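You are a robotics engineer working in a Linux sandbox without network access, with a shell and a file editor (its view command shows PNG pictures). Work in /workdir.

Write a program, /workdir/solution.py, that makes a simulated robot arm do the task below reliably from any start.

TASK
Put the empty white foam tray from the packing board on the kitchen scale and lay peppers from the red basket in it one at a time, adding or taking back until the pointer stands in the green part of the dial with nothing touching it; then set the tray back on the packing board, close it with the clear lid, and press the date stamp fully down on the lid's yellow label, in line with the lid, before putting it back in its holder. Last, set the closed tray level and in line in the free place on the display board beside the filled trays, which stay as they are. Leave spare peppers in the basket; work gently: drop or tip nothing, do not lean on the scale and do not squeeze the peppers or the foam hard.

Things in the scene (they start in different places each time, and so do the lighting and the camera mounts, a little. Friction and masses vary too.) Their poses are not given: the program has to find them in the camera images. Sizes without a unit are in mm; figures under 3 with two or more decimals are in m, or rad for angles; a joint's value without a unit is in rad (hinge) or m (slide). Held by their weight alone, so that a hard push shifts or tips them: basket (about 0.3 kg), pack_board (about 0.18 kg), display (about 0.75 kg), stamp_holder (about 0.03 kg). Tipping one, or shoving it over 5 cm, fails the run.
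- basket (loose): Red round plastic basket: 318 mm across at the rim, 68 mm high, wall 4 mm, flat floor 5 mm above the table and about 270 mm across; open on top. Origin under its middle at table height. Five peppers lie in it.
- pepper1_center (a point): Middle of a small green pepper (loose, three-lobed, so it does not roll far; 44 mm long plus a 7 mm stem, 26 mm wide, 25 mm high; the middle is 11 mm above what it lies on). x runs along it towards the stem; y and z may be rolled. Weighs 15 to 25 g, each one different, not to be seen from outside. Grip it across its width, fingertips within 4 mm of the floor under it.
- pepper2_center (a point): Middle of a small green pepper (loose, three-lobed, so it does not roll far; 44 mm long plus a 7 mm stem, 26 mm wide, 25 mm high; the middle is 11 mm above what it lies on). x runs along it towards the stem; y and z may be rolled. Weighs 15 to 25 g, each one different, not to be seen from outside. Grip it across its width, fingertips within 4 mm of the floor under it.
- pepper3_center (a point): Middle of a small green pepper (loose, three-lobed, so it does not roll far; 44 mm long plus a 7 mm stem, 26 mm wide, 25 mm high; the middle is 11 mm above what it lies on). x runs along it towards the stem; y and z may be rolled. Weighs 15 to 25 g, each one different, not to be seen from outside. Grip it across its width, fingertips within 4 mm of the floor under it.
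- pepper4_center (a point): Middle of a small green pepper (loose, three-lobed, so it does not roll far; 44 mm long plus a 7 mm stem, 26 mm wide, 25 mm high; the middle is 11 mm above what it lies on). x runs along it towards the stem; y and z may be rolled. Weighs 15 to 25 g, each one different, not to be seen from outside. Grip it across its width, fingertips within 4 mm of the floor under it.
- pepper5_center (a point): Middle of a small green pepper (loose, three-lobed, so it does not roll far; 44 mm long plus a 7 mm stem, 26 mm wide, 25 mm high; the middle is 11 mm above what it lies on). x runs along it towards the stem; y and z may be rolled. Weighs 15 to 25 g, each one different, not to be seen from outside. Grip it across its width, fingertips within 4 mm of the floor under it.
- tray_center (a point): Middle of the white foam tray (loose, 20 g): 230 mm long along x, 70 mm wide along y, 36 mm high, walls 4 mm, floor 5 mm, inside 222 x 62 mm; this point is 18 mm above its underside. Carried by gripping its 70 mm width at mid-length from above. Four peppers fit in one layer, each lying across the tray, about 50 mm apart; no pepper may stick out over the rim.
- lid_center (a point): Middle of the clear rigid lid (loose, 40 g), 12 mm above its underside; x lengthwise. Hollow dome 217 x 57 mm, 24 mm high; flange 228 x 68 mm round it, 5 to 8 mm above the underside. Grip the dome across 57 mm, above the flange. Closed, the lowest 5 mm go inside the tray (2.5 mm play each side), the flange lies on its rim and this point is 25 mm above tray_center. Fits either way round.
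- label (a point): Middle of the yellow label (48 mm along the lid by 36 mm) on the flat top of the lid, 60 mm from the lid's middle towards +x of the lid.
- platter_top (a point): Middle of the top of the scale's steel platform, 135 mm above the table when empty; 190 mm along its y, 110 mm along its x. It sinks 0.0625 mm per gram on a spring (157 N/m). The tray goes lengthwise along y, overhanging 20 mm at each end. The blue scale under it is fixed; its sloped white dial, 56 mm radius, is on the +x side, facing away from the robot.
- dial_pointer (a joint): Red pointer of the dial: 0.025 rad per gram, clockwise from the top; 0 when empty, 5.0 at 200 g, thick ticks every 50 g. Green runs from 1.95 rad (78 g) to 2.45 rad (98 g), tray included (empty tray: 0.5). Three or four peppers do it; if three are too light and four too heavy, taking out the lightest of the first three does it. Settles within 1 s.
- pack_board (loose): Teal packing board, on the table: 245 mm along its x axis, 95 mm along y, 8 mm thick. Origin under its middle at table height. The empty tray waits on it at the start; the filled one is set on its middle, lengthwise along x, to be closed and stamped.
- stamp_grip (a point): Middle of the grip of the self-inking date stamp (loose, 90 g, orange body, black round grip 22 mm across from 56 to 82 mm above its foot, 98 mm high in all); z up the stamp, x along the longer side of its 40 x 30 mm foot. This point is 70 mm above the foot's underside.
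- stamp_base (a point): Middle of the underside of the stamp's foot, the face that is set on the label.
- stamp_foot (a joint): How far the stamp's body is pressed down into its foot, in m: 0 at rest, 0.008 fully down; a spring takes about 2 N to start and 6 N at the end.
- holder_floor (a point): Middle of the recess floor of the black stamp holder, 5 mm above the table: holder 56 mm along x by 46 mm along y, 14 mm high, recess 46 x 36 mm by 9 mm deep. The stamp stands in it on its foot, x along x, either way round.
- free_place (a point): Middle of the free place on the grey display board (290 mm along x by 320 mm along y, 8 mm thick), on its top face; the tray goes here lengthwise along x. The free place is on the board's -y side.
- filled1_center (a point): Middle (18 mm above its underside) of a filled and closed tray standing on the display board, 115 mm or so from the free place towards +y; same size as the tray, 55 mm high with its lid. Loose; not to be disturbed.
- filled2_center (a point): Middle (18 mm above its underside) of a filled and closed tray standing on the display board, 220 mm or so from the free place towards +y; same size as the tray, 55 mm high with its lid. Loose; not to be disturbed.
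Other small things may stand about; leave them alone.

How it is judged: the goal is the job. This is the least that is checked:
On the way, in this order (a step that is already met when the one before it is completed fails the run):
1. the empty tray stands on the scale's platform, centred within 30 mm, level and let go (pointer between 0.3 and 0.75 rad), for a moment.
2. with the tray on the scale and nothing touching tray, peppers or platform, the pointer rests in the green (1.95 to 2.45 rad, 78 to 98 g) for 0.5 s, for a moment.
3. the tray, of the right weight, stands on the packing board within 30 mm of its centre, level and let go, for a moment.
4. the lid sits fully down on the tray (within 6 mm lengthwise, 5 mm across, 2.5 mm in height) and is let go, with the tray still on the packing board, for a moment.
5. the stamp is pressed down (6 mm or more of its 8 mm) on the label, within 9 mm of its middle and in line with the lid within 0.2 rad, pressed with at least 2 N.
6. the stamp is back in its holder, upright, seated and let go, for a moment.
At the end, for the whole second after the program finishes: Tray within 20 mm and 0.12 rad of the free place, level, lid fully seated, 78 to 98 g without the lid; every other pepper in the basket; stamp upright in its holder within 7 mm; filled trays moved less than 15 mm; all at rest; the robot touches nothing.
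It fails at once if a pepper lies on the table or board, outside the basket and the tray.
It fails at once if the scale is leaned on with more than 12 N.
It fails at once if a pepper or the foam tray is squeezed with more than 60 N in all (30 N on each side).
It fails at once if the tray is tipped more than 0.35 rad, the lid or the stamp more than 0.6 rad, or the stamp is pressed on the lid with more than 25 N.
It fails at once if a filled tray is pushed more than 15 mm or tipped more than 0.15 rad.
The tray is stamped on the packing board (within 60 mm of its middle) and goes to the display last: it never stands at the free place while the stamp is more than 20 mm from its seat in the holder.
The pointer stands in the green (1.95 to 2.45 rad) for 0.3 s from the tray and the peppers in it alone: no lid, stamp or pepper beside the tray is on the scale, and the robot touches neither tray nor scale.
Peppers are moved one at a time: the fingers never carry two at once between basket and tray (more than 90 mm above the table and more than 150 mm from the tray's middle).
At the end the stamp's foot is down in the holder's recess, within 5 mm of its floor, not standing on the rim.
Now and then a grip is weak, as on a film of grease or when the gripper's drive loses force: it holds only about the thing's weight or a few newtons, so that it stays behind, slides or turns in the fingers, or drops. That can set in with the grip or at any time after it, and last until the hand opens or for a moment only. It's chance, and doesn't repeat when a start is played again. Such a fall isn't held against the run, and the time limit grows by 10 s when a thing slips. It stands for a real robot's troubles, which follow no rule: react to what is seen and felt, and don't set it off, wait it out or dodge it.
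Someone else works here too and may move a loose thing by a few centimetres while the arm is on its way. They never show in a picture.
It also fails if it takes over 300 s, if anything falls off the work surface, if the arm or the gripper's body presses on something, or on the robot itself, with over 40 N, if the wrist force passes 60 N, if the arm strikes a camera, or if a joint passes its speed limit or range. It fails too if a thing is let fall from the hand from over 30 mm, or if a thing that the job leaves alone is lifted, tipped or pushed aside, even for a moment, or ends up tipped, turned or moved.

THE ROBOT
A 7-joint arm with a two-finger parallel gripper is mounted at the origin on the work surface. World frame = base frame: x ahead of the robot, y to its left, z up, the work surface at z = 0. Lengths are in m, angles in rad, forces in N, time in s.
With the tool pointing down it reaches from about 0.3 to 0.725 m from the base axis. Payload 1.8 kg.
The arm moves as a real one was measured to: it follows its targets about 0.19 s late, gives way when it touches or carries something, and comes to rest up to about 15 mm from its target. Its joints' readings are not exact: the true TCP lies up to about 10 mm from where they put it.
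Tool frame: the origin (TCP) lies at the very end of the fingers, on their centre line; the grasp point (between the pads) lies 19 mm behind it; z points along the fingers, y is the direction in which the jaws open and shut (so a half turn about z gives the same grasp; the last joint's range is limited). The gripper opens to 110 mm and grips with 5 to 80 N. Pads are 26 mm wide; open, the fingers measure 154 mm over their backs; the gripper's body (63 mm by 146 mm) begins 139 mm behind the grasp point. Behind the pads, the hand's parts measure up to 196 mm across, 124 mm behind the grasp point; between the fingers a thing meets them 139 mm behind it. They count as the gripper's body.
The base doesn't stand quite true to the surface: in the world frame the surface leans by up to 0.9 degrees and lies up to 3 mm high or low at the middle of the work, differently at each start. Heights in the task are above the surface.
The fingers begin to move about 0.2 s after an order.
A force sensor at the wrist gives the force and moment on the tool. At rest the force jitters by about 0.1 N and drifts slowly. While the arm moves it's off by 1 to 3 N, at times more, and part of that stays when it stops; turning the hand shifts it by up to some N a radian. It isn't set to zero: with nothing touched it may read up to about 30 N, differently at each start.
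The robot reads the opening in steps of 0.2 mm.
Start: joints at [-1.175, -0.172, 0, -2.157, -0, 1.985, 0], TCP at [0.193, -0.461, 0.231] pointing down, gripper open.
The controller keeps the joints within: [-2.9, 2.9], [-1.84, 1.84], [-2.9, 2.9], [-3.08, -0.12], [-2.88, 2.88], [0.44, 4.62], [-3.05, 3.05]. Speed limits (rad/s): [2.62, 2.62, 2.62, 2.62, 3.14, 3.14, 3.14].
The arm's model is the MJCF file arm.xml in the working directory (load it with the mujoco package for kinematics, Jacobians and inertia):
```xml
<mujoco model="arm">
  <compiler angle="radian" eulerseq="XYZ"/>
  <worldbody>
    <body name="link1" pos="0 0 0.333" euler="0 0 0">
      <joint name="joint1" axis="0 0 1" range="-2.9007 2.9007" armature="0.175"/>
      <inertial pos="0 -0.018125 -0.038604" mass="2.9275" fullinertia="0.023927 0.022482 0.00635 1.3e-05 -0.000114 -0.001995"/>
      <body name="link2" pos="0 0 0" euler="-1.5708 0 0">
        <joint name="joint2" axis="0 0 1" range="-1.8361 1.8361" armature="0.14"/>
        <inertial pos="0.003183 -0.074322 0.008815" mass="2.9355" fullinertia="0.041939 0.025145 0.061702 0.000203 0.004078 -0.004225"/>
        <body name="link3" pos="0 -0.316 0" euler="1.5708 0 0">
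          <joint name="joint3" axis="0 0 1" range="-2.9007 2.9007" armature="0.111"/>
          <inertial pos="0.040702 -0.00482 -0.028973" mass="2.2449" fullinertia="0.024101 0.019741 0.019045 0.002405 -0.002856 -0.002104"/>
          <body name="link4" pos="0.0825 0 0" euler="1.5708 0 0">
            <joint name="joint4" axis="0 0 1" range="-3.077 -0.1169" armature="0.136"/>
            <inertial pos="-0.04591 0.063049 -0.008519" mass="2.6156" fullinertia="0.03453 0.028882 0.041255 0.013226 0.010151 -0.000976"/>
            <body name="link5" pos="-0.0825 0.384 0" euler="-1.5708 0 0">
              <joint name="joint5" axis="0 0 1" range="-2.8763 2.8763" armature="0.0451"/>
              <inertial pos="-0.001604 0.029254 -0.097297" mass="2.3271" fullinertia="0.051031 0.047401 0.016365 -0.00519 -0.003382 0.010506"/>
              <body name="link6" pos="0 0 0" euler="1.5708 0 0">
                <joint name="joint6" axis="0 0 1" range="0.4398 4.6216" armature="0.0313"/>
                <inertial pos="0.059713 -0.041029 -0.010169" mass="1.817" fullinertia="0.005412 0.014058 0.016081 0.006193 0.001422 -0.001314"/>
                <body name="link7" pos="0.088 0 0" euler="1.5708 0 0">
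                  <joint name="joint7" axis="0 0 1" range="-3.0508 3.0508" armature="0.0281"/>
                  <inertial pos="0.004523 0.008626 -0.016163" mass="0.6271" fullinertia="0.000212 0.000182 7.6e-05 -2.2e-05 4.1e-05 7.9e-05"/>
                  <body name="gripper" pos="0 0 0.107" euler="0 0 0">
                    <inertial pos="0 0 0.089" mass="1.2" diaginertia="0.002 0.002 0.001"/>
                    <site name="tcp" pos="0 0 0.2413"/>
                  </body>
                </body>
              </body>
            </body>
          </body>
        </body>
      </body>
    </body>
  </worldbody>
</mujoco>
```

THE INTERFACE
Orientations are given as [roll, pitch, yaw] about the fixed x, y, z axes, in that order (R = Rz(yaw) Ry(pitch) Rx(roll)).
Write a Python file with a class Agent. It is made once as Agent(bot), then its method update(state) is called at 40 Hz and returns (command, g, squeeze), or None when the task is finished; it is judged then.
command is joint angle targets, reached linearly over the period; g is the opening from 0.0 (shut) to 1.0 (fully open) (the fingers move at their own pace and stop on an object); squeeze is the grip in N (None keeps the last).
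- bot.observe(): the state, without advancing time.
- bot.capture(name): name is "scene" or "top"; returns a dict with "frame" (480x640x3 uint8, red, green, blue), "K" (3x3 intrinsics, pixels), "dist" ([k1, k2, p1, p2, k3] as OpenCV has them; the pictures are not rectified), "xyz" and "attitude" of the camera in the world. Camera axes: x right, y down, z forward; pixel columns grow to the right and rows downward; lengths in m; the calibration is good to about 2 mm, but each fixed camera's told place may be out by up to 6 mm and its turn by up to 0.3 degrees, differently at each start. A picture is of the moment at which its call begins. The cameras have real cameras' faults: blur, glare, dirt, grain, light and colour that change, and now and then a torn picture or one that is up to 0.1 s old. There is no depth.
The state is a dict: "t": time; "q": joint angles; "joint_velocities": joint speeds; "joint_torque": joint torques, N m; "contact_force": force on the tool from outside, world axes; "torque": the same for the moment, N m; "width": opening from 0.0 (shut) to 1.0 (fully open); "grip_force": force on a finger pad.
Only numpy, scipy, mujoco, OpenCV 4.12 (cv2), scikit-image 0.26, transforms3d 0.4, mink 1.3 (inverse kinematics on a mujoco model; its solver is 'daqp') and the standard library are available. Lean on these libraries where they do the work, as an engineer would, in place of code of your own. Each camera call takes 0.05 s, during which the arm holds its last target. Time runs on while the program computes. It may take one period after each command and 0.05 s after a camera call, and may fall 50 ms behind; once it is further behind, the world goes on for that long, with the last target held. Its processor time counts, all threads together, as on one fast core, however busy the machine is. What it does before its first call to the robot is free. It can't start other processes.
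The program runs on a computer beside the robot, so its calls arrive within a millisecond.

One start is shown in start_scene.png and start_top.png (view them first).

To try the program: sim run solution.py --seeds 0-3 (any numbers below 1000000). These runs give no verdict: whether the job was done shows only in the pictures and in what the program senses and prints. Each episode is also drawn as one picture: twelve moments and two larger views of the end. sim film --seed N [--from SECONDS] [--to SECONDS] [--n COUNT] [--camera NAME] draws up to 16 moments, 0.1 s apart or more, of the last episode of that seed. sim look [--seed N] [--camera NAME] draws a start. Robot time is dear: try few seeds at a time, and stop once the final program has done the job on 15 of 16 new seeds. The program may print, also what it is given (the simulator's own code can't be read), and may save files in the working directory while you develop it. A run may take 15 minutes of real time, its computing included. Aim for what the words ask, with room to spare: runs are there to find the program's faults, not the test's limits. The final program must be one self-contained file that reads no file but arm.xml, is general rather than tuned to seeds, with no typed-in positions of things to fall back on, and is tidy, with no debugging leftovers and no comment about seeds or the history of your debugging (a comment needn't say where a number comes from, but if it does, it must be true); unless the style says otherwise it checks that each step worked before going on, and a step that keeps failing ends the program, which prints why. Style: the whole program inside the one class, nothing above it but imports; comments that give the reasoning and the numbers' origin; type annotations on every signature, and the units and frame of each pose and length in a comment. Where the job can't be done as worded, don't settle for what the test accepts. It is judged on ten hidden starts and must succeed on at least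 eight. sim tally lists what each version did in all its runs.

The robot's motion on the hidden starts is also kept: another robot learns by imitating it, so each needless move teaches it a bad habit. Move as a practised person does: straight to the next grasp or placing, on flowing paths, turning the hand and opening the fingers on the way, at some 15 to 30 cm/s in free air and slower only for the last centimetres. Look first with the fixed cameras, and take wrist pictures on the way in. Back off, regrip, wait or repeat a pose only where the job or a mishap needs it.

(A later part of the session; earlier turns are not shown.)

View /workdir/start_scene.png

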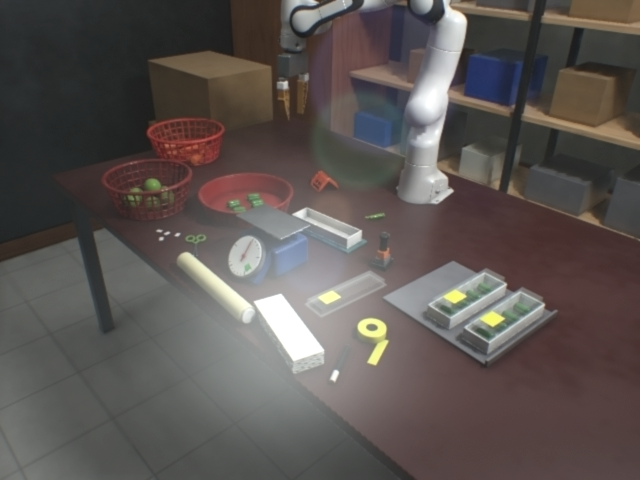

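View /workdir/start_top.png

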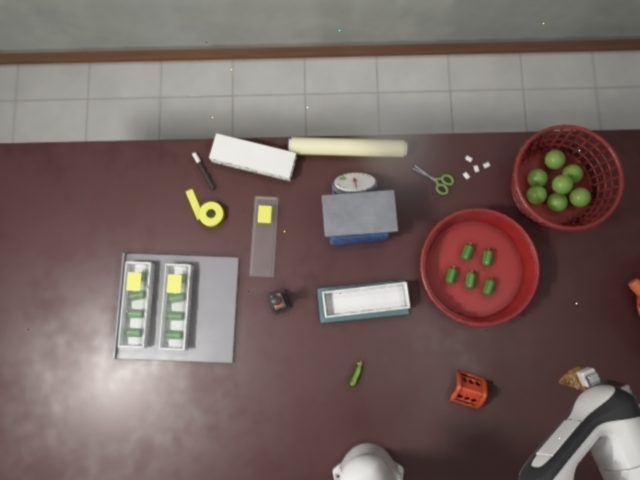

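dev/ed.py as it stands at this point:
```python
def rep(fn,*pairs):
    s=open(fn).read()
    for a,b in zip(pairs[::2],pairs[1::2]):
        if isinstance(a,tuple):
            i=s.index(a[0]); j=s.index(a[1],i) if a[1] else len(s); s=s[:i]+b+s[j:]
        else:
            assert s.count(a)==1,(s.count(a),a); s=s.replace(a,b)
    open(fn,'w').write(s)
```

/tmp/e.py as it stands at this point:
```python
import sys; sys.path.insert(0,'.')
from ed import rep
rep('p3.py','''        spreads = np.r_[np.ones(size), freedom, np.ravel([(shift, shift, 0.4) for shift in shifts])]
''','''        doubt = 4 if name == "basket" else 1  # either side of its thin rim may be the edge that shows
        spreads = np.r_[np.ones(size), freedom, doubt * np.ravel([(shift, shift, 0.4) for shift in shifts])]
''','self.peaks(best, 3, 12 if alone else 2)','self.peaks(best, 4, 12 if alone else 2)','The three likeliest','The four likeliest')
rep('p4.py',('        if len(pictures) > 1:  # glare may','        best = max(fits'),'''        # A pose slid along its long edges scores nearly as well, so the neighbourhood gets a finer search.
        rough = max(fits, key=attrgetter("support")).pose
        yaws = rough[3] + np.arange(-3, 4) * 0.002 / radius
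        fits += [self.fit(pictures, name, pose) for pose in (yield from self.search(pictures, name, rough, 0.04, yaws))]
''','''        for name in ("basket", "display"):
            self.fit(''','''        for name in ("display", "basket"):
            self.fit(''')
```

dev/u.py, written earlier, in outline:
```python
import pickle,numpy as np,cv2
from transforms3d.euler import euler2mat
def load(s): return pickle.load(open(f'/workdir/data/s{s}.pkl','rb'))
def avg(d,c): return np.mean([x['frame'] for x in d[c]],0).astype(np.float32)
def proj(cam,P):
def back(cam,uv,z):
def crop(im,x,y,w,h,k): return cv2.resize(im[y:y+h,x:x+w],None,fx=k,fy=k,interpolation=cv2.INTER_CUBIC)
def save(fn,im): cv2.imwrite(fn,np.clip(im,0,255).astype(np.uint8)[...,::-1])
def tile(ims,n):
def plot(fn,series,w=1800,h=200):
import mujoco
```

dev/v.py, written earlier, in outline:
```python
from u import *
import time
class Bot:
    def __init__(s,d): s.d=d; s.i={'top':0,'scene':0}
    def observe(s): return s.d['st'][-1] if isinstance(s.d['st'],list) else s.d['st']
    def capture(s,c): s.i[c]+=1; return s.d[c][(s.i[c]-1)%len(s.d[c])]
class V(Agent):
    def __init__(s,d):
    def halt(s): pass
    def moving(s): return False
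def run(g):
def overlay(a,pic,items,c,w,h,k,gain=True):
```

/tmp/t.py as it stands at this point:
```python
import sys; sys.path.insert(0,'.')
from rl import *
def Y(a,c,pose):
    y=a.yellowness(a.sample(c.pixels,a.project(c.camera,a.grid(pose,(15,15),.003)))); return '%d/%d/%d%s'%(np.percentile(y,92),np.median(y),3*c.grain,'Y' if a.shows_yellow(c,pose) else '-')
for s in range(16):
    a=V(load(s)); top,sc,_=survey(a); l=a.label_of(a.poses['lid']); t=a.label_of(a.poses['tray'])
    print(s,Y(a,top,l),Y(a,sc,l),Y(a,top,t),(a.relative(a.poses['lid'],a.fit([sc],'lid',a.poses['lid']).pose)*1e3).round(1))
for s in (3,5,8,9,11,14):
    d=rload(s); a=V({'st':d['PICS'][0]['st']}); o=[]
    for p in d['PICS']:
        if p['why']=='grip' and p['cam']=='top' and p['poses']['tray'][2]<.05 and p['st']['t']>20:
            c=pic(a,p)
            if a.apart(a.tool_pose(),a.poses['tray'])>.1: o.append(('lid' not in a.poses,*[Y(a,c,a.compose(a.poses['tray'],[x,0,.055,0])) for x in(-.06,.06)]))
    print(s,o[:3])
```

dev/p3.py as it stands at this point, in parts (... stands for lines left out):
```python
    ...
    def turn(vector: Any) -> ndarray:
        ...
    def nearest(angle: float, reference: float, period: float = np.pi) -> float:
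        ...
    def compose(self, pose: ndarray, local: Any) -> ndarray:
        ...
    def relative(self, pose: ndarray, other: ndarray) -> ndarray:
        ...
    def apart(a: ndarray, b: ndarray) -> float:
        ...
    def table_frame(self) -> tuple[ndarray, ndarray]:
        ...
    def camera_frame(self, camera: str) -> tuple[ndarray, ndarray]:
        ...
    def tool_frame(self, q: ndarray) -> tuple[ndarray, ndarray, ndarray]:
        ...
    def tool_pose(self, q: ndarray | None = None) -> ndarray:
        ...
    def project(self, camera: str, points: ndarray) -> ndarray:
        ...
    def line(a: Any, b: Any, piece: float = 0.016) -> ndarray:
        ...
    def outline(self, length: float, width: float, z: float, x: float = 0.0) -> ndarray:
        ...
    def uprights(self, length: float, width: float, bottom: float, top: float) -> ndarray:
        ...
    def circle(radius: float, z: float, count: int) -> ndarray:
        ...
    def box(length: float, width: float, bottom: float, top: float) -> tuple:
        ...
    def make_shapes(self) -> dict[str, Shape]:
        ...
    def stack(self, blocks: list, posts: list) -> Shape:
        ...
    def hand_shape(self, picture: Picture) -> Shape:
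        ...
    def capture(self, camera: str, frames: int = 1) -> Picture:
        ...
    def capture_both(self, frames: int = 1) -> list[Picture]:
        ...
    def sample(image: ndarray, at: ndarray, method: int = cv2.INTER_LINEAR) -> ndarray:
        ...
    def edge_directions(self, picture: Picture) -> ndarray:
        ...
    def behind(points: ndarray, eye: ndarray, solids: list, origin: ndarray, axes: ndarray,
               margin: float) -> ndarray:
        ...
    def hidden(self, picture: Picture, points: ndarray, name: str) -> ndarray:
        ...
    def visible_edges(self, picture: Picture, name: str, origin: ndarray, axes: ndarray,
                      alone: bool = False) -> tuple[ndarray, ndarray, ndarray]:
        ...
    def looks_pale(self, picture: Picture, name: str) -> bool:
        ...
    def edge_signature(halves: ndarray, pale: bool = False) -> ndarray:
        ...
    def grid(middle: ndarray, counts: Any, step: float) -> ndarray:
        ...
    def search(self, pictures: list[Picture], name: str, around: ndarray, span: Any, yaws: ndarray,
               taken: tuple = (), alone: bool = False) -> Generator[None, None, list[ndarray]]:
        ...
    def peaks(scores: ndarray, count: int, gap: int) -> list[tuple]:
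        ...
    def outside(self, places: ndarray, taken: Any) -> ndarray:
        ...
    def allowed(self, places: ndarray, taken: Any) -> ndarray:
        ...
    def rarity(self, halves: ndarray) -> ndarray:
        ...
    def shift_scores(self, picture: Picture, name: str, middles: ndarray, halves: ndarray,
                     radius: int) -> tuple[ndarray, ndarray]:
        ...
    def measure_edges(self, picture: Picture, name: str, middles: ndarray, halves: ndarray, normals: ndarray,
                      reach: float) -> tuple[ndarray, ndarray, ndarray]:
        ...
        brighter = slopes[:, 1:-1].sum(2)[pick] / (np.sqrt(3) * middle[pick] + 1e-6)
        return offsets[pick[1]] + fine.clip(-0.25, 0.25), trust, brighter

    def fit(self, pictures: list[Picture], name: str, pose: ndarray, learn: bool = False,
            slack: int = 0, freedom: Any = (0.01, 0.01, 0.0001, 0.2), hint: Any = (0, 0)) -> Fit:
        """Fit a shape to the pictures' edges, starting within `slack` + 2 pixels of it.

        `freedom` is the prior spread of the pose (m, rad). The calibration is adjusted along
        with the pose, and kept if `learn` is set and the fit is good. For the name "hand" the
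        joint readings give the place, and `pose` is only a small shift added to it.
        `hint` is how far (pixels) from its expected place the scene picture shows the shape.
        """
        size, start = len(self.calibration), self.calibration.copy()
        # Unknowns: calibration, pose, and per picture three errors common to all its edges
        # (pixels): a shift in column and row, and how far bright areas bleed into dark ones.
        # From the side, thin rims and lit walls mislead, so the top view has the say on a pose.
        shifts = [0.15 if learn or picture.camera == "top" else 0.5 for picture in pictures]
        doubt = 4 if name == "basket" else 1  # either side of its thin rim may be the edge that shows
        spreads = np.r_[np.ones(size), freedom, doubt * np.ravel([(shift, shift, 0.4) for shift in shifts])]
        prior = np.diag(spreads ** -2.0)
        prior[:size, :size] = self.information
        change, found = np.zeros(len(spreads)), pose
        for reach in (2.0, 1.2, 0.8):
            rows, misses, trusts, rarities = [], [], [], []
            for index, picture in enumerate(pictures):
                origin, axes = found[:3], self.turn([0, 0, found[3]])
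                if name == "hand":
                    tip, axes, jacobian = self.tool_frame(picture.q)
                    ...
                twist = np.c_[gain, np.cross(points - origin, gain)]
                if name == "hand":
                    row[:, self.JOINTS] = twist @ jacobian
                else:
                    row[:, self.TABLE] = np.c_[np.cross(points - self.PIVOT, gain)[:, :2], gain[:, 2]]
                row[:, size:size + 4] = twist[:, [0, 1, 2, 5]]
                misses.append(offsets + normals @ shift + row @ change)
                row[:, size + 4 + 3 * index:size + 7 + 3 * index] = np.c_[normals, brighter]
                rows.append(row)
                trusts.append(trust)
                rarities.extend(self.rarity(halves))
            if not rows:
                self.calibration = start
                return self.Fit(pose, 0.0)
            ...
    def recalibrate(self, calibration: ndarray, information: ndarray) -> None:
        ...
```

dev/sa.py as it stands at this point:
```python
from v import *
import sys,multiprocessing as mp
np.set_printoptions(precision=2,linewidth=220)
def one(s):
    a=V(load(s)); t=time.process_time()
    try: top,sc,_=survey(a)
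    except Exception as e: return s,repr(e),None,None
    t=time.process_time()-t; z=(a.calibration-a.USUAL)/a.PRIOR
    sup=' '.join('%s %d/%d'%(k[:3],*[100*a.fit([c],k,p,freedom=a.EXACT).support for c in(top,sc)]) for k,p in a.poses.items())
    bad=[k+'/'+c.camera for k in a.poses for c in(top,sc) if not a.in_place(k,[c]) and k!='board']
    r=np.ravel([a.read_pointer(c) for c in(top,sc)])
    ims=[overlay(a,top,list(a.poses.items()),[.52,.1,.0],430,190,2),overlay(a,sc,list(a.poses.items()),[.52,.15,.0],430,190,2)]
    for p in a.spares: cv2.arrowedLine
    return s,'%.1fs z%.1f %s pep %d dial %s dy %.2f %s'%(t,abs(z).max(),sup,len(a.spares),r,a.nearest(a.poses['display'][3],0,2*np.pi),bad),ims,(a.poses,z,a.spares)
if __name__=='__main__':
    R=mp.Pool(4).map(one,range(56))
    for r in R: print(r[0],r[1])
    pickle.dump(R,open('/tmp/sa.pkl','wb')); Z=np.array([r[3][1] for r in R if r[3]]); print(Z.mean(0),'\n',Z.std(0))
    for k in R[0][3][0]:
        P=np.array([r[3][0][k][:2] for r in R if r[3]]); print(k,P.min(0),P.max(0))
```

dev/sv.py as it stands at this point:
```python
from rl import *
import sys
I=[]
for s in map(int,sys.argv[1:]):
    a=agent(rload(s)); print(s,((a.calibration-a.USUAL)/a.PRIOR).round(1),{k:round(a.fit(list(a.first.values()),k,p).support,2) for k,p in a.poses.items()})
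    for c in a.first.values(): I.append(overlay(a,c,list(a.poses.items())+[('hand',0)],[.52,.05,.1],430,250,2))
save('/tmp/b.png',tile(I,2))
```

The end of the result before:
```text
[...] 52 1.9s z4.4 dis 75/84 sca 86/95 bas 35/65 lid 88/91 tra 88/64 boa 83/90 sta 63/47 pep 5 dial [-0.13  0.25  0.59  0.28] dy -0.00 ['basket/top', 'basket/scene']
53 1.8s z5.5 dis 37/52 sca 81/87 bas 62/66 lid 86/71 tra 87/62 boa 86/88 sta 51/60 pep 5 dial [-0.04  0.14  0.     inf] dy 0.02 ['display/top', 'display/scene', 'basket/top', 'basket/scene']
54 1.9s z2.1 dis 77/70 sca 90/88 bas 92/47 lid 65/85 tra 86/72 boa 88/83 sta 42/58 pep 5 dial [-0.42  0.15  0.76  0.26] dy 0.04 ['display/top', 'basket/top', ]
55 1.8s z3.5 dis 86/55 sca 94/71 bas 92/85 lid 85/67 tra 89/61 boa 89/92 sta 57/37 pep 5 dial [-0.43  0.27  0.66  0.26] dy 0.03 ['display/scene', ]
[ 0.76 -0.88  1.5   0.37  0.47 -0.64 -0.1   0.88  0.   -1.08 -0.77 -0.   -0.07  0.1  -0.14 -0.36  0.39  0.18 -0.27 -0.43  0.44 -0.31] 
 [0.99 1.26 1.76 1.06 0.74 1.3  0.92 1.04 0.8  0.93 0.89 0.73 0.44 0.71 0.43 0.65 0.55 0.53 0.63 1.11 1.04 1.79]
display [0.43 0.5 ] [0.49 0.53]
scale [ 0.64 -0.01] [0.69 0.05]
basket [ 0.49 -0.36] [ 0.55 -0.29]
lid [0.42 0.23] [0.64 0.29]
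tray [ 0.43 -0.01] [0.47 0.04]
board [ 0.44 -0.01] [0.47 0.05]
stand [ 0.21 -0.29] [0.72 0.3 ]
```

```bash
cd /workdir/dev && export OMP_NUM_THREADS=1 && cat > /tmp/e.py <<'E'
import sys; sys.path.insert(0,'.')
from ed import rep
rep('p3.py',('        doubt = 4','        change, found'),'''        # The basket's rim is so thin that either side of it may show, so it counts for less.
        doubt = 3 if name == "basket" and learn else 1
        spreads = np.r_[np.full(size, 1e-6), freedom, doubt * np.ravel([(shift, shift, 0.4) for shift in shifts])]
        prior = np.diag(spreads ** -2.0)
        if learn:
            prior[:size, :size] = self.information
''','np.c_[normals, brighter]','np.c_[normals, np.where(name == "basket", 1, brighter)]',
'''The calibration is adjusted along
        with the pose, and kept if `learn` is set and the fit is good.''','''With `learn`, the calibration is
        adjusted along with the pose, and kept if the fit is good.''')
E
python /tmp/e.py; python sa.py | sed "s/'stand\/[a-z]*',\? \?//g" | cut -c1-190; cat > sb.py <<'E'
from u import *
import sys
R=pickle.load(open('/tmp/sa.pkl','rb')); save('/tmp/b.png',tile([i for s in sys.argv[1:] for i in R[int(s)][2]],2))
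E
python sb.py 17 33 36 26 20
```

View /tmp/b.png

```text
0 2.0s z2.2 dis 82/80 sca 91/80 bas 94/81 lid 72/68 tra 89/68 boa 77/92 sta 40/56 pep 5 dial [-0.79  0.27  0.49  0.18] dy 0.03 []
1 1.8s z2.4 dis 79/87 sca 95/75 bas 95/76 lid 91/78 tra 92/69 boa 79/95 sta 52/69 pep 5 dial [0.44 0.3  0.33 0.18] dy 0.02 []
2 1.9s z2.4 dis 85/83 sca 83/85 bas 93/82 lid 92/74 tra 92/61 boa 54/88 sta 49/68 pep 5 dial [-0.76  0.32  0.26  0.18] dy 0.03 []
3 1.8s z2.0 dis 77/80 sca 87/88 bas 93/90 lid 82/73 tra 91/57 boa 81/95 sta 51/60 pep 5 dial [-0.09  0.15  0.11  0.32] dy -0.04 []
4 2.0s z2.3 dis 75/87 sca 92/89 bas 92/81 lid 81/88 tra 83/62 boa 91/93 sta 52/61 pep 5 dial [-0.11  0.29  0.45  0.22] dy 0.03 []
5 1.9s z2.0 dis 84/84 sca 90/80 bas 95/76 lid 77/66 tra 88/66 boa 85/89 sta 46/60 pep 5 dial [-0.28  0.24  0.61  0.18] dy -0.05 []
6 1.9s z1.5 dis 79/84 sca 87/91 bas 89/78 lid 86/72 tra 92/64 boa 81/95 sta 34/62 pep 5 dial [-0.66  0.25  0.53  0.22] dy 0.06 []
7 1.6s z2.0 dis 78/78 sca 90/83 bas 93/88 lid 81/86 tra 79/78 boa 63/81 sta 57/43 pep 5 dial [-0.18  0.14  0.66  0.22] dy -0.02 []
8 2.1s z1.2 dis 83/87 sca 89/91 bas 90/45 lid 92/36 tra 90/53 boa 77/88 sta 40/58 pep 5 dial [-0.39  0.22  0.62  0.2 ] dy -0.00 []
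9 1.9s z1.9 dis 65/86 sca 95/78 bas 90/78 lid 65/87 tra 86/78 boa 93/95 sta 48/54 pep 5 dial [0.09 0.24 0.97 0.23] dy -0.03 []
10 1.8s z1.7 dis 85/88 sca 92/67 bas 93/88 lid 82/72 tra 94/69 boa 90/97 sta 54/66 pep 5 dial [-0.43  0.26  0.78  0.19] dy -0.03 []
11 1.7s z1.4 dis 76/86 sca 93/86 bas 80/68 lid 81/92 tra 76/74 boa 73/51 sta 38/59 pep 5 dial [-0.6   0.19  0.96  0.24] dy -0.01 []
12 1.9s z2.1 dis 80/88 sca 89/92 bas 64/63 lid 78/75 tra 81/68 boa 79/78 sta 48/56 pep 5 dial [ 0.    0.17 -0.69  0.18] dy 0.04 []
13 1.9s z1.5 dis 81/87 sca 90/78 bas 93/81 lid 88/75 tra 92/65 boa 80/96 sta 33/58 pep 5 dial [-0.42  0.27  0.57  0.19] dy 0.04 []
14 1.9s z1.9 dis 80/85 sca 95/83 bas 88/83 lid 92/71 tra 97/67 boa 69/89 sta 25/32 pep 5 dial [-0.09  0.16  0.     inf] dy 0.04 []
15 1.8s z1.5 dis 88/88 sca 92/90 bas 86/79 lid 82/90 tra 84/75 boa 79/94 sta 36/56 pep 5 dial [-0.31  0.16  0.69  0.25] dy 0.03 []
16 1.8s z2.6 dis 82/85 sca 92/94 bas 72/67 lid 75/80 tra 91/65 boa 84/93 sta 39/65 pep 5 dial [-0.89  0.17  0.57  0.25] dy 0.02 []
17 1.9s z2.4 dis 77/87 sca 90/83 bas 93/82 lid 71/75 tra 91/71 boa 65/81 sta 38/65 pep 5 dial [-0.21  0.21  0.79  0.19] dy 0.02 []
18 1.7s z1.5 dis 79/84 sca 89/83 bas 93/70 lid 69/85 tra 73/68 boa 78/87 sta 50/61 pep 5 dial [-0.12  0.09  0.24  0.22] dy -0.05 []
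19 1.8s z2.3 dis 76/87 sca 90/77 bas 73/51 lid 91/71 tra 95/62 boa 64/89 sta 49/64 pep 5 dial [-0.51  0.26 -0.86  0.25] dy -0.05 []
20 1.8s z1.7 dis 61/37 sca 97/96 bas 86/67 lid 82/79 tra 93/73 boa 65/61 sta 17/16 pep 5 dial [-0.27  0.22  0.14  0.26] dy -0.01 ['display/scene', ]
21 1.8s z2.2 dis 78/86 sca 96/72 bas 94/90 lid 87/90 tra 94/69 boa 79/92 sta 39/47 pep 5 dial [0.24 0.16 0.32 0.19] dy 0.01 []
22 1.9s z2.0 dis 81/86 sca 92/87 bas 93/93 lid 85/78 tra 89/62 boa 62/75 sta 33/63 pep 5 dial [-0.15  0.2  -0.05  0.28] dy 0.02 []
23 1.8s z2.0 dis 77/86 sca 95/82 bas 91/83 lid 87/85 tra 90/71 boa 90/95 sta 55/60 pep 4 dial [-0.41  0.14  0.41  0.17] dy -0.02 []
24 1.8s z1.3 dis 88/88 sca 85/87 bas 93/82 lid 93/81 tra 92/72 boa 82/99 sta 47/67 pep 5 dial [-0.08  0.21  0.71  0.2 ] dy -0.05 []
25 1.9s z2.9 dis 50/66 sca 89/89 bas 79/69 lid 84/89 tra 89/67 boa 88/95 sta 46/44 pep 5 dial [0.68 0.14 0.27 0.25] dy -0.06 ['display/top', 'display/scene']
26 1.8s z1.7 dis 77/88 sca 89/81 bas 93/73 lid 79/93 tra 88/76 boa 73/83 sta 53/61 pep 5 dial [-0.59  0.22  0.45  0.2 ] dy 0.02 []
27 1.9s z2.0 dis 82/79 sca 90/93 bas 92/86 lid 88/75 tra 89/64 boa 86/91 sta 43/48 pep 5 dial [-0.03  0.14  0.     inf] dy -0.05 []
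28 1.8s z1.1 dis 86/86 sca 96/72 bas 92/82 lid 91/74 tra 92/62 boa 74/94 sta 53/62 pep 5 dial [0.08 0.2  0.    inf] dy 0.06 []
29 1.8s z2.1 dis 89/83 sca 86/87 bas 96/83 lid 89/70 tra 92/60 boa 89/83 sta 44/37 pep 5 dial [-0.03  0.21  0.     inf] dy -0.06 []
30 1.9s z2.4 dis 81/90 sca 89/91 bas 64/68 lid 90/84 tra 88/59 boa 81/77 sta 52/55 pep 5 dial [-0.47  0.23  0.     inf] dy 0.04 []
31 2.0s z1.6 dis 82/83 sca 86/83 bas 86/59 lid 90/88 tra 83/71 boa 72/80 sta 35/60 pep 5 dial [-0.37  0.2   0.52  0.21] dy -0.03 []
32 1.9s z2.2 dis 87/89 sca 89/80 bas 93/85 lid 90/71 tra 94/71 boa 81/97 sta 45/68 pep 5 dial [-0.33  0.28  0.23  0.16] dy 0.06 []
33 1.9s z2.3 dis 76/85 sca 96/87 bas 94/85 lid 88/75 tra 92/72 boa 61/92 sta 44/63 pep 5 dial [-0.11  0.29  0.65  0.2 ] dy -0.03 []
34 1.8s z1.9 dis 80/81 sca 88/86 bas 90/77 lid 83/88 tra 89/72 boa 85/90 sta 45/55 pep 5 dial [-0.08  0.11  0.26  0.23] dy 0.05 []
35 1.9s z2.0 dis 74/83 sca 93/89 bas 94/89 lid 83/71 tra 85/72 boa 93/81 sta 45/59 pep 5 dial [-0.68  0.26  0.59  0.2 ] dy -0.02 []
36 1.9s z2.0 dis 68/80 sca 90/80 bas 91/83 lid 87/79 tra 97/69 boa 84/97 sta 50/60 pep 5 dial [-0.28  0.21  0.     inf] dy -0.02 []
37 1.9s z3.3 dis 83/81 sca 91/63 bas 92/77 lid 69/85 tra 89/66 boa 83/89 sta 39/51 pep 5 dial [-0.92  0.45  0.34  0.26] dy 0.03 []
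38 1.9s z3.3 dis 78/81 sca 94/91 bas 88/78 lid 89/67 tra 84/64 boa 75/89 sta 53/32 pep 5 dial [-0.28  0.18  0.     inf] dy -0.06 []
39 1.9s z1.5 dis 81/85 sca 91/87 bas 87/76 lid 87/90 tra 91/68 boa 89/96 sta 50/53 pep 5 dial [-0.29  0.15  0.77  0.25] dy -0.03 []
40 1.9s z2.4 dis 49/49 sca 87/75 bas 94/86 lid 71/76 tra 87/75 boa 80/95 sta 45/48 pep 5 dial [-0.11  0.24  0.95  0.21] dy 0.02 []
41 1.9s z2.4 dis 85/86 sca 91/85 bas 90/84 lid 85/89 tra 82/74 boa 63/91 sta 40/55 pep 5 dial [-0.19  0.12  0.6   0.2 ] dy 0.04 []
42 1.8s z1.8 dis 79/83 sca 90/84 bas 94/81 lid 89/77 tra 86/68 boa 86/78 sta 55/57 pep 5 dial [-0.09  0.21  0.     inf] dy -0.04 []
43 1.8s z1.7 dis 81/84 sca 92/79 bas 94/81 lid 83/91 tra 92/72 boa 86/61 sta 54/56 pep 5 dial [-0.26  0.3   0.52  0.22] dy -0.03 []
44 1.9s z1.8 dis 85/86 sca 92/85 bas 93/84 lid 81/60 tra 92/57 boa 78/95 sta 29/40 pep 5 dial [-0.09  0.15  0.     inf] dy 0.02 []
45 1.8s z2.0 dis 88/86 sca 92/82 bas 95/72 lid 88/77 tra 89/66 boa 75/91 sta 31/51 pep 5 dial [-0.34  0.26  0.44  0.28] dy -0.02 []
46 1.8s z1.8 dis 54/64 sca 90/75 bas 86/55 lid 87/79 tra 89/74 boa 67/97 sta 44/60 pep 5 dial [0.   0.29 0.27 0.22] dy 0.00 []
47 1.9s z2.2 dis 74/87 sca 90/85 bas 91/86 lid 92/88 tra 97/76 boa 56/84 sta 32/52 pep 5 dial [-0.13  0.25  0.28  0.2 ] dy 0.05 []
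48 1.8s z1.7 dis 59/49 sca 87/86 bas 95/76 lid 78/80 tra 86/73 boa 74/94 sta 29/50 pep 5 dial [-0.18  0.18  0.92  0.23] dy -0.02 ['display/scene']
49 1.6s z2.2 dis 71/61 sca 88/85 bas 91/94 lid 89/73 tra 88/64 boa 68/76 sta 42/34 pep 5 dial [-0.37  0.28  0.     inf] dy 0.05 ['display/top', 'display/scene', ]
50 1.7s z1.4 dis 87/66 sca 96/96 bas 94/66 lid 95/91 tra 95/66 boa 77/62 sta 52/39 pep 5 dial [-0.62  0.3   0.23  0.22] dy 0.05 []
51 1.9s z2.2 dis 89/80 sca 92/86 bas 96/75 lid 92/69 tra 96/67 boa 76/93 sta 51/55 pep 5 dial [-0.1   0.34  0.77  0.23] dy -0.06 []
52 1.8s z2.2 dis 77/83 sca 91/96 bas 74/62 lid 92/91 tra 96/65 boa 91/90 sta 57/47 pep 5 dial [-0.55  0.36  0.58  0.28] dy 0.00 []
53 1.7s z2.3 dis 80/89 sca 89/87 bas 69/62 lid 88/70 tra 92/61 boa 85/91 sta 51/59 pep 5 dial [-0.48  0.14  0.     inf] dy 0.02 []
54 1.8s z2.4 dis 73/73 sca 88/90 bas 91/72 lid 63/84 tra 84/73 boa 88/82 sta 32/56 pep 5 dial [-0.56  0.17  0.75  0.24] dy 0.04 []
55 1.9s z2.4 dis 83/84 sca 94/63 bas 94/83 lid 82/70 tra 88/65 boa 88/92 sta 43/33 pep 5 dial [0.62 0.26 0.67 0.25] dy 0.02 []
[ 1.05 -1.02  0.44  0.39  0.54 -0.49 -0.23  0.77  0.15 -1.18 -0.9  -0.05 -0.15 -0.08 -0.23 -0.25  0.37  0.14 -0.3  -0.55  0.47  0.05] 
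 [0.69 0.9  0.75 0.74 0.66 0.99 0.81 0.77 0.66 0.69 0.71 0.65 0.36 0.57 0.34 0.44 0.56 0.56 0.66 0.94 1.08 0.9 ]
display [0.43 0.4 ] [0.48 0.52]
scale [ 0.64 -0.01] [0.69 0.04]
basket [ 0.49 -0.36] [ 0.55 -0.3 ]
lid [0.42 0.23] [0.63 0.29]
tray [ 0.44 -0.01] [0.47 0.04]
board [ 0.44 -0.01] [0.46 0.04]
stand [ 0.2  -0.29] [0.73 0.5 ]
```

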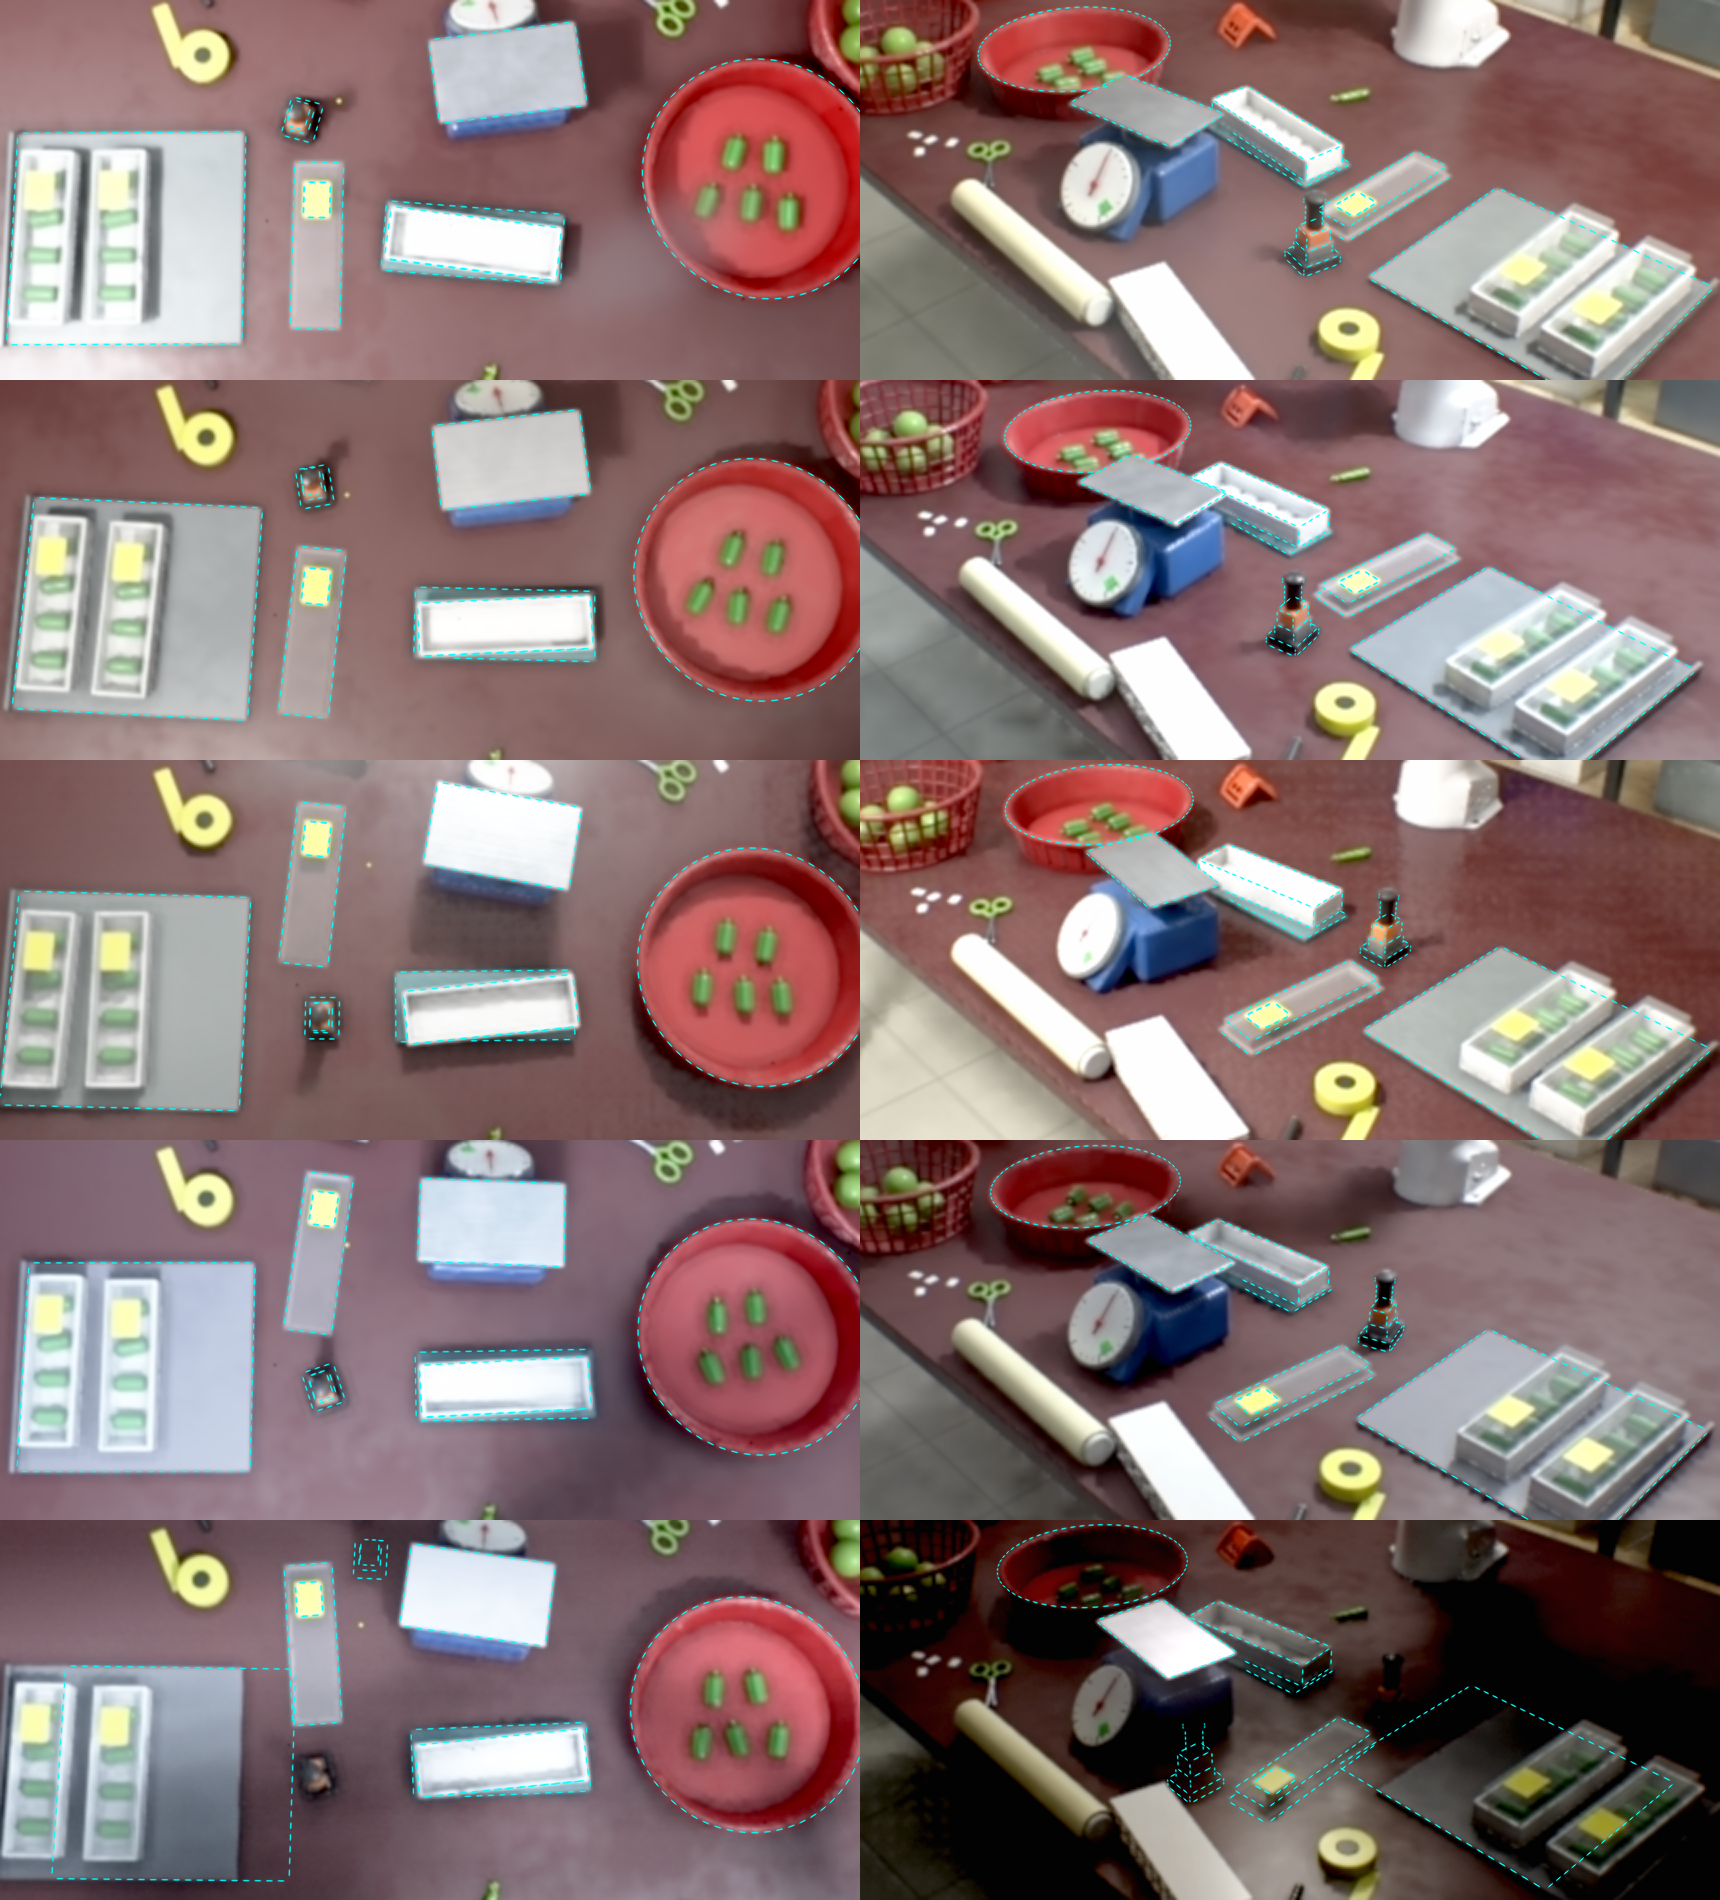

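```bash
cd /workdir/dev && export OMP_NUM_THREADS=1 && cat > /tmp/t.py <<'E'
import sys; sys.path.insert(0,'.')
from v import *
import multiprocessing as mp
np.set_printoptions(precision=2,linewidth=220)
R=pickle.load(open('/tmp/sa.pkl','rb'))
def one(s):
    a=V(load(s)); top,sc=a.capture_both(4); o=[s]
    ch=replace(top,pixels=top.pixels*300/(top.pixels.sum(2,keepdims=True)+30),directions=None)
    for P in ([ch],[ch,top]):
        try: p=run(a.find(P,'display',[0],[])); o+=[(p[[0,1,3]]*1e3).round(),round(a.fit(P,'display',p).support,2)]
        except Exception as e: o+=['X']
    o+=[(R[s][3][0]['display'][:2]*1e3).round()]
    a.calibration=a.USUAL+R[s][3][1]*a.PRIOR; a.poses=dict(R[s][3][0]); st=a.poses.pop('stand'); a.poses['display']=p
    pl=a.grid(a.AREA,(a.AREA_SPAN/.003).astype(int),.003); al=a.allowed(pl,[(p,l+.015,w+.015) for p,l,w in a.taken(*a.poses)])
    red=a.sample(top.pixels[...,0],a.project('top',pl+[0,0,.025])); L=np.log(red+8)
    bg=np.log(cv2.medianBlur(red.astype(np.uint8),41)+8.).astype(np.float32)
    dark=cv2.GaussianBlur((bg-L).clip(0,.7),(0,0),5)
    def org(c,z):
        r,g,b=cv2.split(a.sample(c.pixels,a.project(c.camera,pl+[0,0,z]))); O=np.minimum(r-g,2*(g-b))/(r+20)
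        return cv2.GaussianBlur(cv2.morphologyEx(cv2.GaussianBlur(O,(0,0),1),cv2.MORPH_TOPHAT,np.ones((21,21))),(0,0),3)
    ot,os_=org(top,.05),org(sc,.041)
    for S in (dark*ot,dark*os_,dark*ot*os_,dark*dark*ot*(os_+.03)):
        S=(S*al).astype(np.float32); pk=a.peaks(S,4,25); o+=['|',[i for i,k in enumerate(pk) if a.apart(pl[k],st)<.02],round(float(S[pk[0]]/S[pk[1]]),1)]
    return o+[pl[pk[0]][:2],((pl[pk[0]]-st[:3])[:2]*1e3).round()]
for o in mp.Pool(4).map(one,range(56)): print(*o)
E
python /tmp/t.py
```

```text
multiprocessing.pool.RemoteTraceback: 
"""
Traceback (most recent call last):
  File "/tmp/t.py", line 13, in one
    a.calibration=a.USUAL+R[s][3][1]*a.PRIOR; a.poses=dict(R[s][3][0]); st=a.poses.pop('stand'); a.poses['display']=p
                                                                                                                    ^
UnboundLocalError: cannot access local variable 'p' where it is not associated with a value
"""

The above exception was the direct cause of the following exception:

Traceback (most recent call last):
  File "/tmp/t.py", line 25, in <module>
    for o in mp.Pool(4).map(one,range(56)): print(*o)
             ~~~~~~~~~~~~~~^^^^^^^^^^^^^^^
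UnboundLocalError: cannot access local variable 'p' where it is not associated with a value
```

```bash
cd /workdir/dev && export OMP_NUM_THREADS=1 && sed -i "s/o=\[s\]$/o=[s]; p=R[s][3][0]['display']; a.FOUND=0/; s/directions=None)/directions=None,grain=1.0)/" /tmp/t.py; python /tmp/t.py
```

```text
0 [468. 506.  24.] 0.7 [468. 507.  26.] 0.75 [461. 504.] | [0] 1.7 | [2] 1.9 | [0] 4.1 | [0] 2.5 [0.61 0.26] [-15.  -5.]
1 [462. 515.  25.] 0.77 [462. 515.  25.] 0.8 [470. 507.] | [1] 1.3 | [1] 2.5 | [1] 3.6 | [1] 3.5 [0.76 0.07] [ 316. -160.]
2 [448. 505.  26.] 0.73 [448. 506.  26.] 0.8 [443. 510.] | [0] 2.2 | [1] 1.2 | [0] 11.9 | [0] 8.1 [0.62 0.26] [ -9. -11.]
3 [474. 514. -41.] 0.65 [473. 504. -42.] 0.65 [472. 507.] | [0] 1.7 | [2] 1.0 | [1] 1.0 | [0] 1.7 [0.61 0.26] [-9. -8.]
4 [475. 518.  27.] 0.67 [475. 518.  26.] 0.7 [476. 516.] | [1] 1.6 | [1] 3.0 | [1] 1.5 | [1] 1.0 [0.76 0.07] [ 319. -173.]
5 [443. 502. -56.] 0.73 [443. 503. -54.] 0.79 [445. 502.] | [0] 1.2 | [0] 1.6 | [0] 8.6 | [0] 5.9 [0.61 0.27] [-8. -8.]
6 [427. 512.  61.] 0.63 [427. 512.  60.] 0.69 [431. 516.] | [1] 1.0 | [1] 5.1 | [1] 2.3 | [1] 3.0 [0.76 0.06] [ 120. -191.]
7 [457. 521. -14.] 0.67 [456. 511. -12.] 0.73 [457. 508.] | [0] 5.1 | [1] 1.6 | [0] 3.9 | [0] 5.6 [0.61 0.27] [-8. -2.]
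8 [454. 504.  -3.] 0.79 [454. 504.  -4.] 0.8 [458. 506.] | [2] 1.8 | [1] 1.7 | [1] 1.9 | [1] 2.1 [0.76 0.07] [ 329. -203.]
9 [449. 515. -37.] 0.5 [448. 515. -35.] 0.55 [442. 516.] | [0] 1.6 | [1] 1.8 | [0] 3.4 | [0] 2.1 [0.43 0.23] [-1. -9.]
10 [450. 516. -36.] 0.71 [450. 516. -36.] 0.77 [445. 512.] | [2] 1.4 | [1] 1.4 | [1] 2.9 | [1] 1.9 [0.76 0.07] [ 324. -183.]
11 [423. 501.  -6.] 0.62 [422. 501.  -5.] 0.67 [431. 504.] | [2] 1.1 | [2] 7.3 | [2] 4.7 | [3] 7.0 [0.76 0.07] [ 305. -172.]
12 [467. 515.  49.] 0.72 [468. 515.  49.] 0.75 [470. 513.] | [1] 3.0 | [1] 1.1 | [0] 4.4 | [0] 1.0 [0.43 0.26] [-11.   4.]
13 [463. 524.  43.] 0.57 [463. 525.  43.] 0.7 [461. 522.] | [0] 1.8 | [0] 1.7 | [0] 7.6 | [0] 9.6 [0.45 0.25] [ -8. -10.]
14 [460. 519.  48.] 0.73 [460. 520.  49.] 0.76 [464. 516.] | [] 1.2 | [] 1.2 | [] 6.2 | [] 5.1 [0.61 0.27] [ 16. -13.]
15 [467. 514.  32.] 0.79 [467. 515.  32.] 0.82 [471. 510.] | [1] 1.6 | [1] 1.3 | [0] 8.3 | [0] 4.4 [0.6  0.28] [-9.  3.]
16 [447. 496.  22.] 0.62 [447. 496.  24.] 0.69 [453. 502.] | [1] 1.8 | [0] 1.0 | [0] 6.7 | [0] 1.1 [0.62 0.28] [-8.  7.]
17 [441. 520.  21.] 0.74 [441. 521.  22.] 0.75 [449. 517.] | [0] 1.7 | [1] 1.1 | [1] 1.4 | [0] 1.5 [0.61 0.27] [-6. -8.]
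18 [442. 515. -43.] 0.68 [442. 506. -42.] 0.72 [442. 502.] | [2] 1.1 | [2] 2.6 | [1] 4.6 | [1] 6.2 [0.76 0.07] [ 138. -191.]
19 [437. 507. -40.] 0.78 [437. 507. -39.] 0.78 [438. 504.] | [1] 2.0 | [1] 2.6 | [1] 1.3 | [1] 2.0 [0.75 0.1 ] [ 300. -157.]
20 [432. 512.  -8.] 0.59 [432. 513.  -8.] 0.56 [435. 452.] | [] 1.1 | [] 2.2 | [] 2.2 | [] 1.2 [ 0.23 -0.24] [-504. -430.]
21 [450. 524.  14.] 0.7 [450. 524.  15.] 0.74 [445. 516.] | [0] 1.8 | [0] 1.8 | [0] 2.6 | [0] 3.0 [0.42 0.22] [-7. -6.]
22 [454. 504.  22.] 0.71 [454. 504.  22.] 0.71 [450. 502.] | [0] 1.1 | [0] 2.0 | [0] 5.2 | [0] 3.6 [0.41 0.25] [-15.  -9.]
23 [437. 505. -18.] 0.6 [437. 505. -17.] 0.62 [437. 509.] | [0] 1.5 | [1] 2.0 | [1] 1.0 | [0] 1.3 [0.61 0.28] [-14.   2.]
24 [464. 517. -46.] 0.84 [464. 517. -46.] 0.87 [472. 511.] | [0] 2.8 | [0] 3.0 | [0] 21.3 | [0] 26.2 [0.61 0.27] [ -8. -10.]
25 [432. 509. -50.] 0.67 [432. 509. -49.] 0.65 [437. 501.] | [1] 1.0 | [2] 1.7 | [0] 1.8 | [0] 2.2 [0.41 0.27] [-13.  -2.]
26 [459. 504.  20.] 0.77 [459. 506.  17.] 0.7 [464. 508.] | [2] 1.2 | [1] 3.7 | [1] 10.3 | [1] 14.7 [0.76 0.07] [ 317. -173.]
27 [482. 510. -43.] 0.69 [482. 511. -43.] 0.76 [478. 510.] | [0] 2.1 | [0] 7.7 | [0] 21.1 | [0] 25.8 [0.42 0.22] [-12.  -5.]
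28 [466. 510.  59.] 0.84 [467. 510.  59.] 0.86 [467. 504.] | [1] 1.1 | [2] 1.5 | [1] 2.6 | [1] 2.7 [0.75 0.11] [ 131. -144.]
29 [468. 504. -51.] 0.83 [469. 504. -50.] 0.84 [472. 504.] | [] 1.1 | [] 2.0 | [] 1.4 | [] 1.8 [0.6  0.27] [395. 559.]
30 [436. 515.  50.] 0.63 [437. 515.  50.] 0.65 [447. 522.] | [1] 2.2 | [0] 2.6 | [0] 9.8 | [0] 2.9 [0.45 0.25] [-11.   7.]
31 [478. 508. -29.] 0.73 [478. 508. -29.] 0.77 [473. 506.] | [0] 1.2 | [2] 3.3 | [0] 1.2 | [0] 1.4 [0.61 0.25] [-13.   2.]
32 [453. 531.  58.] 0.81 [454. 531.  59.] 0.82 [455. 523.] | [0] 1.4 | [2] 1.2 | [1] 1.1 | [0] 1.7 [0.44 0.26] [-6. -9.]
33 [465. 504. -29.] 0.68 [465. 504. -29.] 0.67 [464. 501.] | [0] 1.0 | [1] 2.1 | [1] 2.5 | [1] 2.2 [0.76 0.07] [ 121. -196.]
34 [431. 511.  49.] 0.85 [431. 511.  50.] 0.79 [436. 516.] | [1] 1.0 | [1] 2.2 | [0] 4.1 | [0] 3.5 [0.61 0.27] [-14.   6.]
35 [456. 532. -19.] 0.64 [456. 532. -19.] 0.69 [455. 515.] | [0] 1.2 | [1] 1.0 | [0] 1.8 | [0] 1.6 [0.62 0.26] [ 9. -7.]
36 [450. 524. -15.] 0.64 [450. 513. -14.] 0.6 [451. 514.] | [0] 1.5 | [1] 4.1 | [0] 2.1 | [0] 3.6 [0.41 0.24] [-14.  -5.]
37 [480. 511.  30.] 0.6 [480. 511.  31.] 0.63 [479. 519.] | [1] 1.2 | [2] 1.8 | [0] 1.6 | [0] 2.1 [0.63 0.25] [-3. -7.]
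38 [470. 503. -53.] 0.65 [470. 503. -53.] 0.64 [467. 498.] | [] 1.5 | [] 1.1 | [] 3.8 | [] 6.0 [0.61 0.28] [ 246. -215.]
39 [437. 518. -26.] 0.74 [437. 518. -26.] 0.79 [443. 521.] | [2] 1.2 | [0] 1.9 | [0] 4.5 | [0] 1.1 [0.44 0.25] [-11.   1.]
40 [452. 498.  -7.] 0.67 [451. 498.  -3.] 0.71 [458. 399.] | [0] 1.1 | [0] 1.3 | [0] 1.5 | [0] 2.9 [0.42 0.25] [-2. -9.]
41 [469. 513.  39.] 0.72 [469. 514.  40.] 0.75 [478. 512.] | [2] 1.2 | [0] 3.3 | [0] 5.2 | [1] 1.0 [ 0.14 -0.61] [-487. -896.]
42 [447. 514. -39.] 0.78 [447. 514. -39.] 0.78 [445. 511.] | [0] 1.1 | [1] 3.3 | [1] 1.6 | [1] 1.6 [0.76 0.04] [ 329. -219.]
43 [470. 520. -17.] 0.65 [469. 509. -17.] 0.68 [469. 512.] | [0] 1.3 | [0] 1.3 | [0] 1.4 | [0] 1.7 [0.43 0.24] [  7. -12.]
44 [462. 513.  24.] 0.68 [462. 515.  30.] 0.74 [461. 518.] | [0] 1.1 | [0] 2.2 | [0] 9.4 | [0] 2.2 [0.43 0.23] [ 4. -1.]
45 [471. 521. -21.] 0.65 [471. 511. -21.] 0.73 [464. 514.] | [1] 1.3 | [2] 3.5 | [1] 1.4 | [1] 1.5 [0.76 0.03] [ 141. -242.]
46 [454. 506.   9.] 0.6 [454. 507.   8.] 0.65 [458. 446.] | [0] 1.4 | [0] 1.5 | [0] 2.7 | [0] 4.1 [0.62 0.26] [ 3. -7.]
47 [477. 528.  51.] 0.73 [478. 518.  52.] 0.68 [475. 511.] | [0] 2.5 | [0] 1.5 | [0] 8.9 | [0] 17.4 [0.45 0.27] [-0. -8.]
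48 [455. 505. -17.] 0.73 [455. 505. -17.] 0.64 [454. 445.] | [0] 1.6 | [0] 6.0 | [0] 16.7 | [0] 6.4 [0.42 0.25] [ -6. -10.]
49 [478. 522.  39.] 0.63 [478. 522.  40.] 0.67 [475. 517.] | [0] 2.6 | [0] 4.0 | [0] 24.7 | [0] 16.4 [0.43 0.24] [-2.  0.]
50 [442. 510.  48.] 0.91 [442. 510.  47.] 0.9 [449. 515.] | [2] 2.2 | [] 2.9 | [1] 1.7 | [3] 2.7 [ 0.23 -0.55] [-392. -835.]
51 [436. 509. -62.] 0.83 [436. 509. -63.] 0.84 [434. 510.] | [0] 1.1 | [0] 2.2 | [0] 2.9 | [0] 2.0 [0.43 0.25] [  0. -10.]
52 [480. 505.   5.] 0.73 [480. 505.   4.] 0.73 [479. 506.] | [1] 3.5 | [] 2.4 | [0] 4.9 | [1] 1.6 [ 0.23 -0.55] [-391. -815.]
53 [466. 507.  25.] 0.66 [466. 507.  26.] 0.71 [472. 516.] | [1] 1.6 | [0] 1.2 | [0] 3.5 | [0] 1.4 [0.6  0.26] [-12.   6.]
54 [452. 518.  43.] 0.61 [452. 517.  44.] 0.51 [458. 517.] | [0] 4.1 | [0] 1.7 | [0] 8.3 | [0] 20.7 [0.63 0.26] [  5. -12.]
55 [462. 504.  19.] 0.7 [462. 504.  17.] 0.77 [470. 504.] | [] 1.2 | [] 1.7 | [] 1.0 | [] 1.1 [0.61 0.26] [405. 538.]
```

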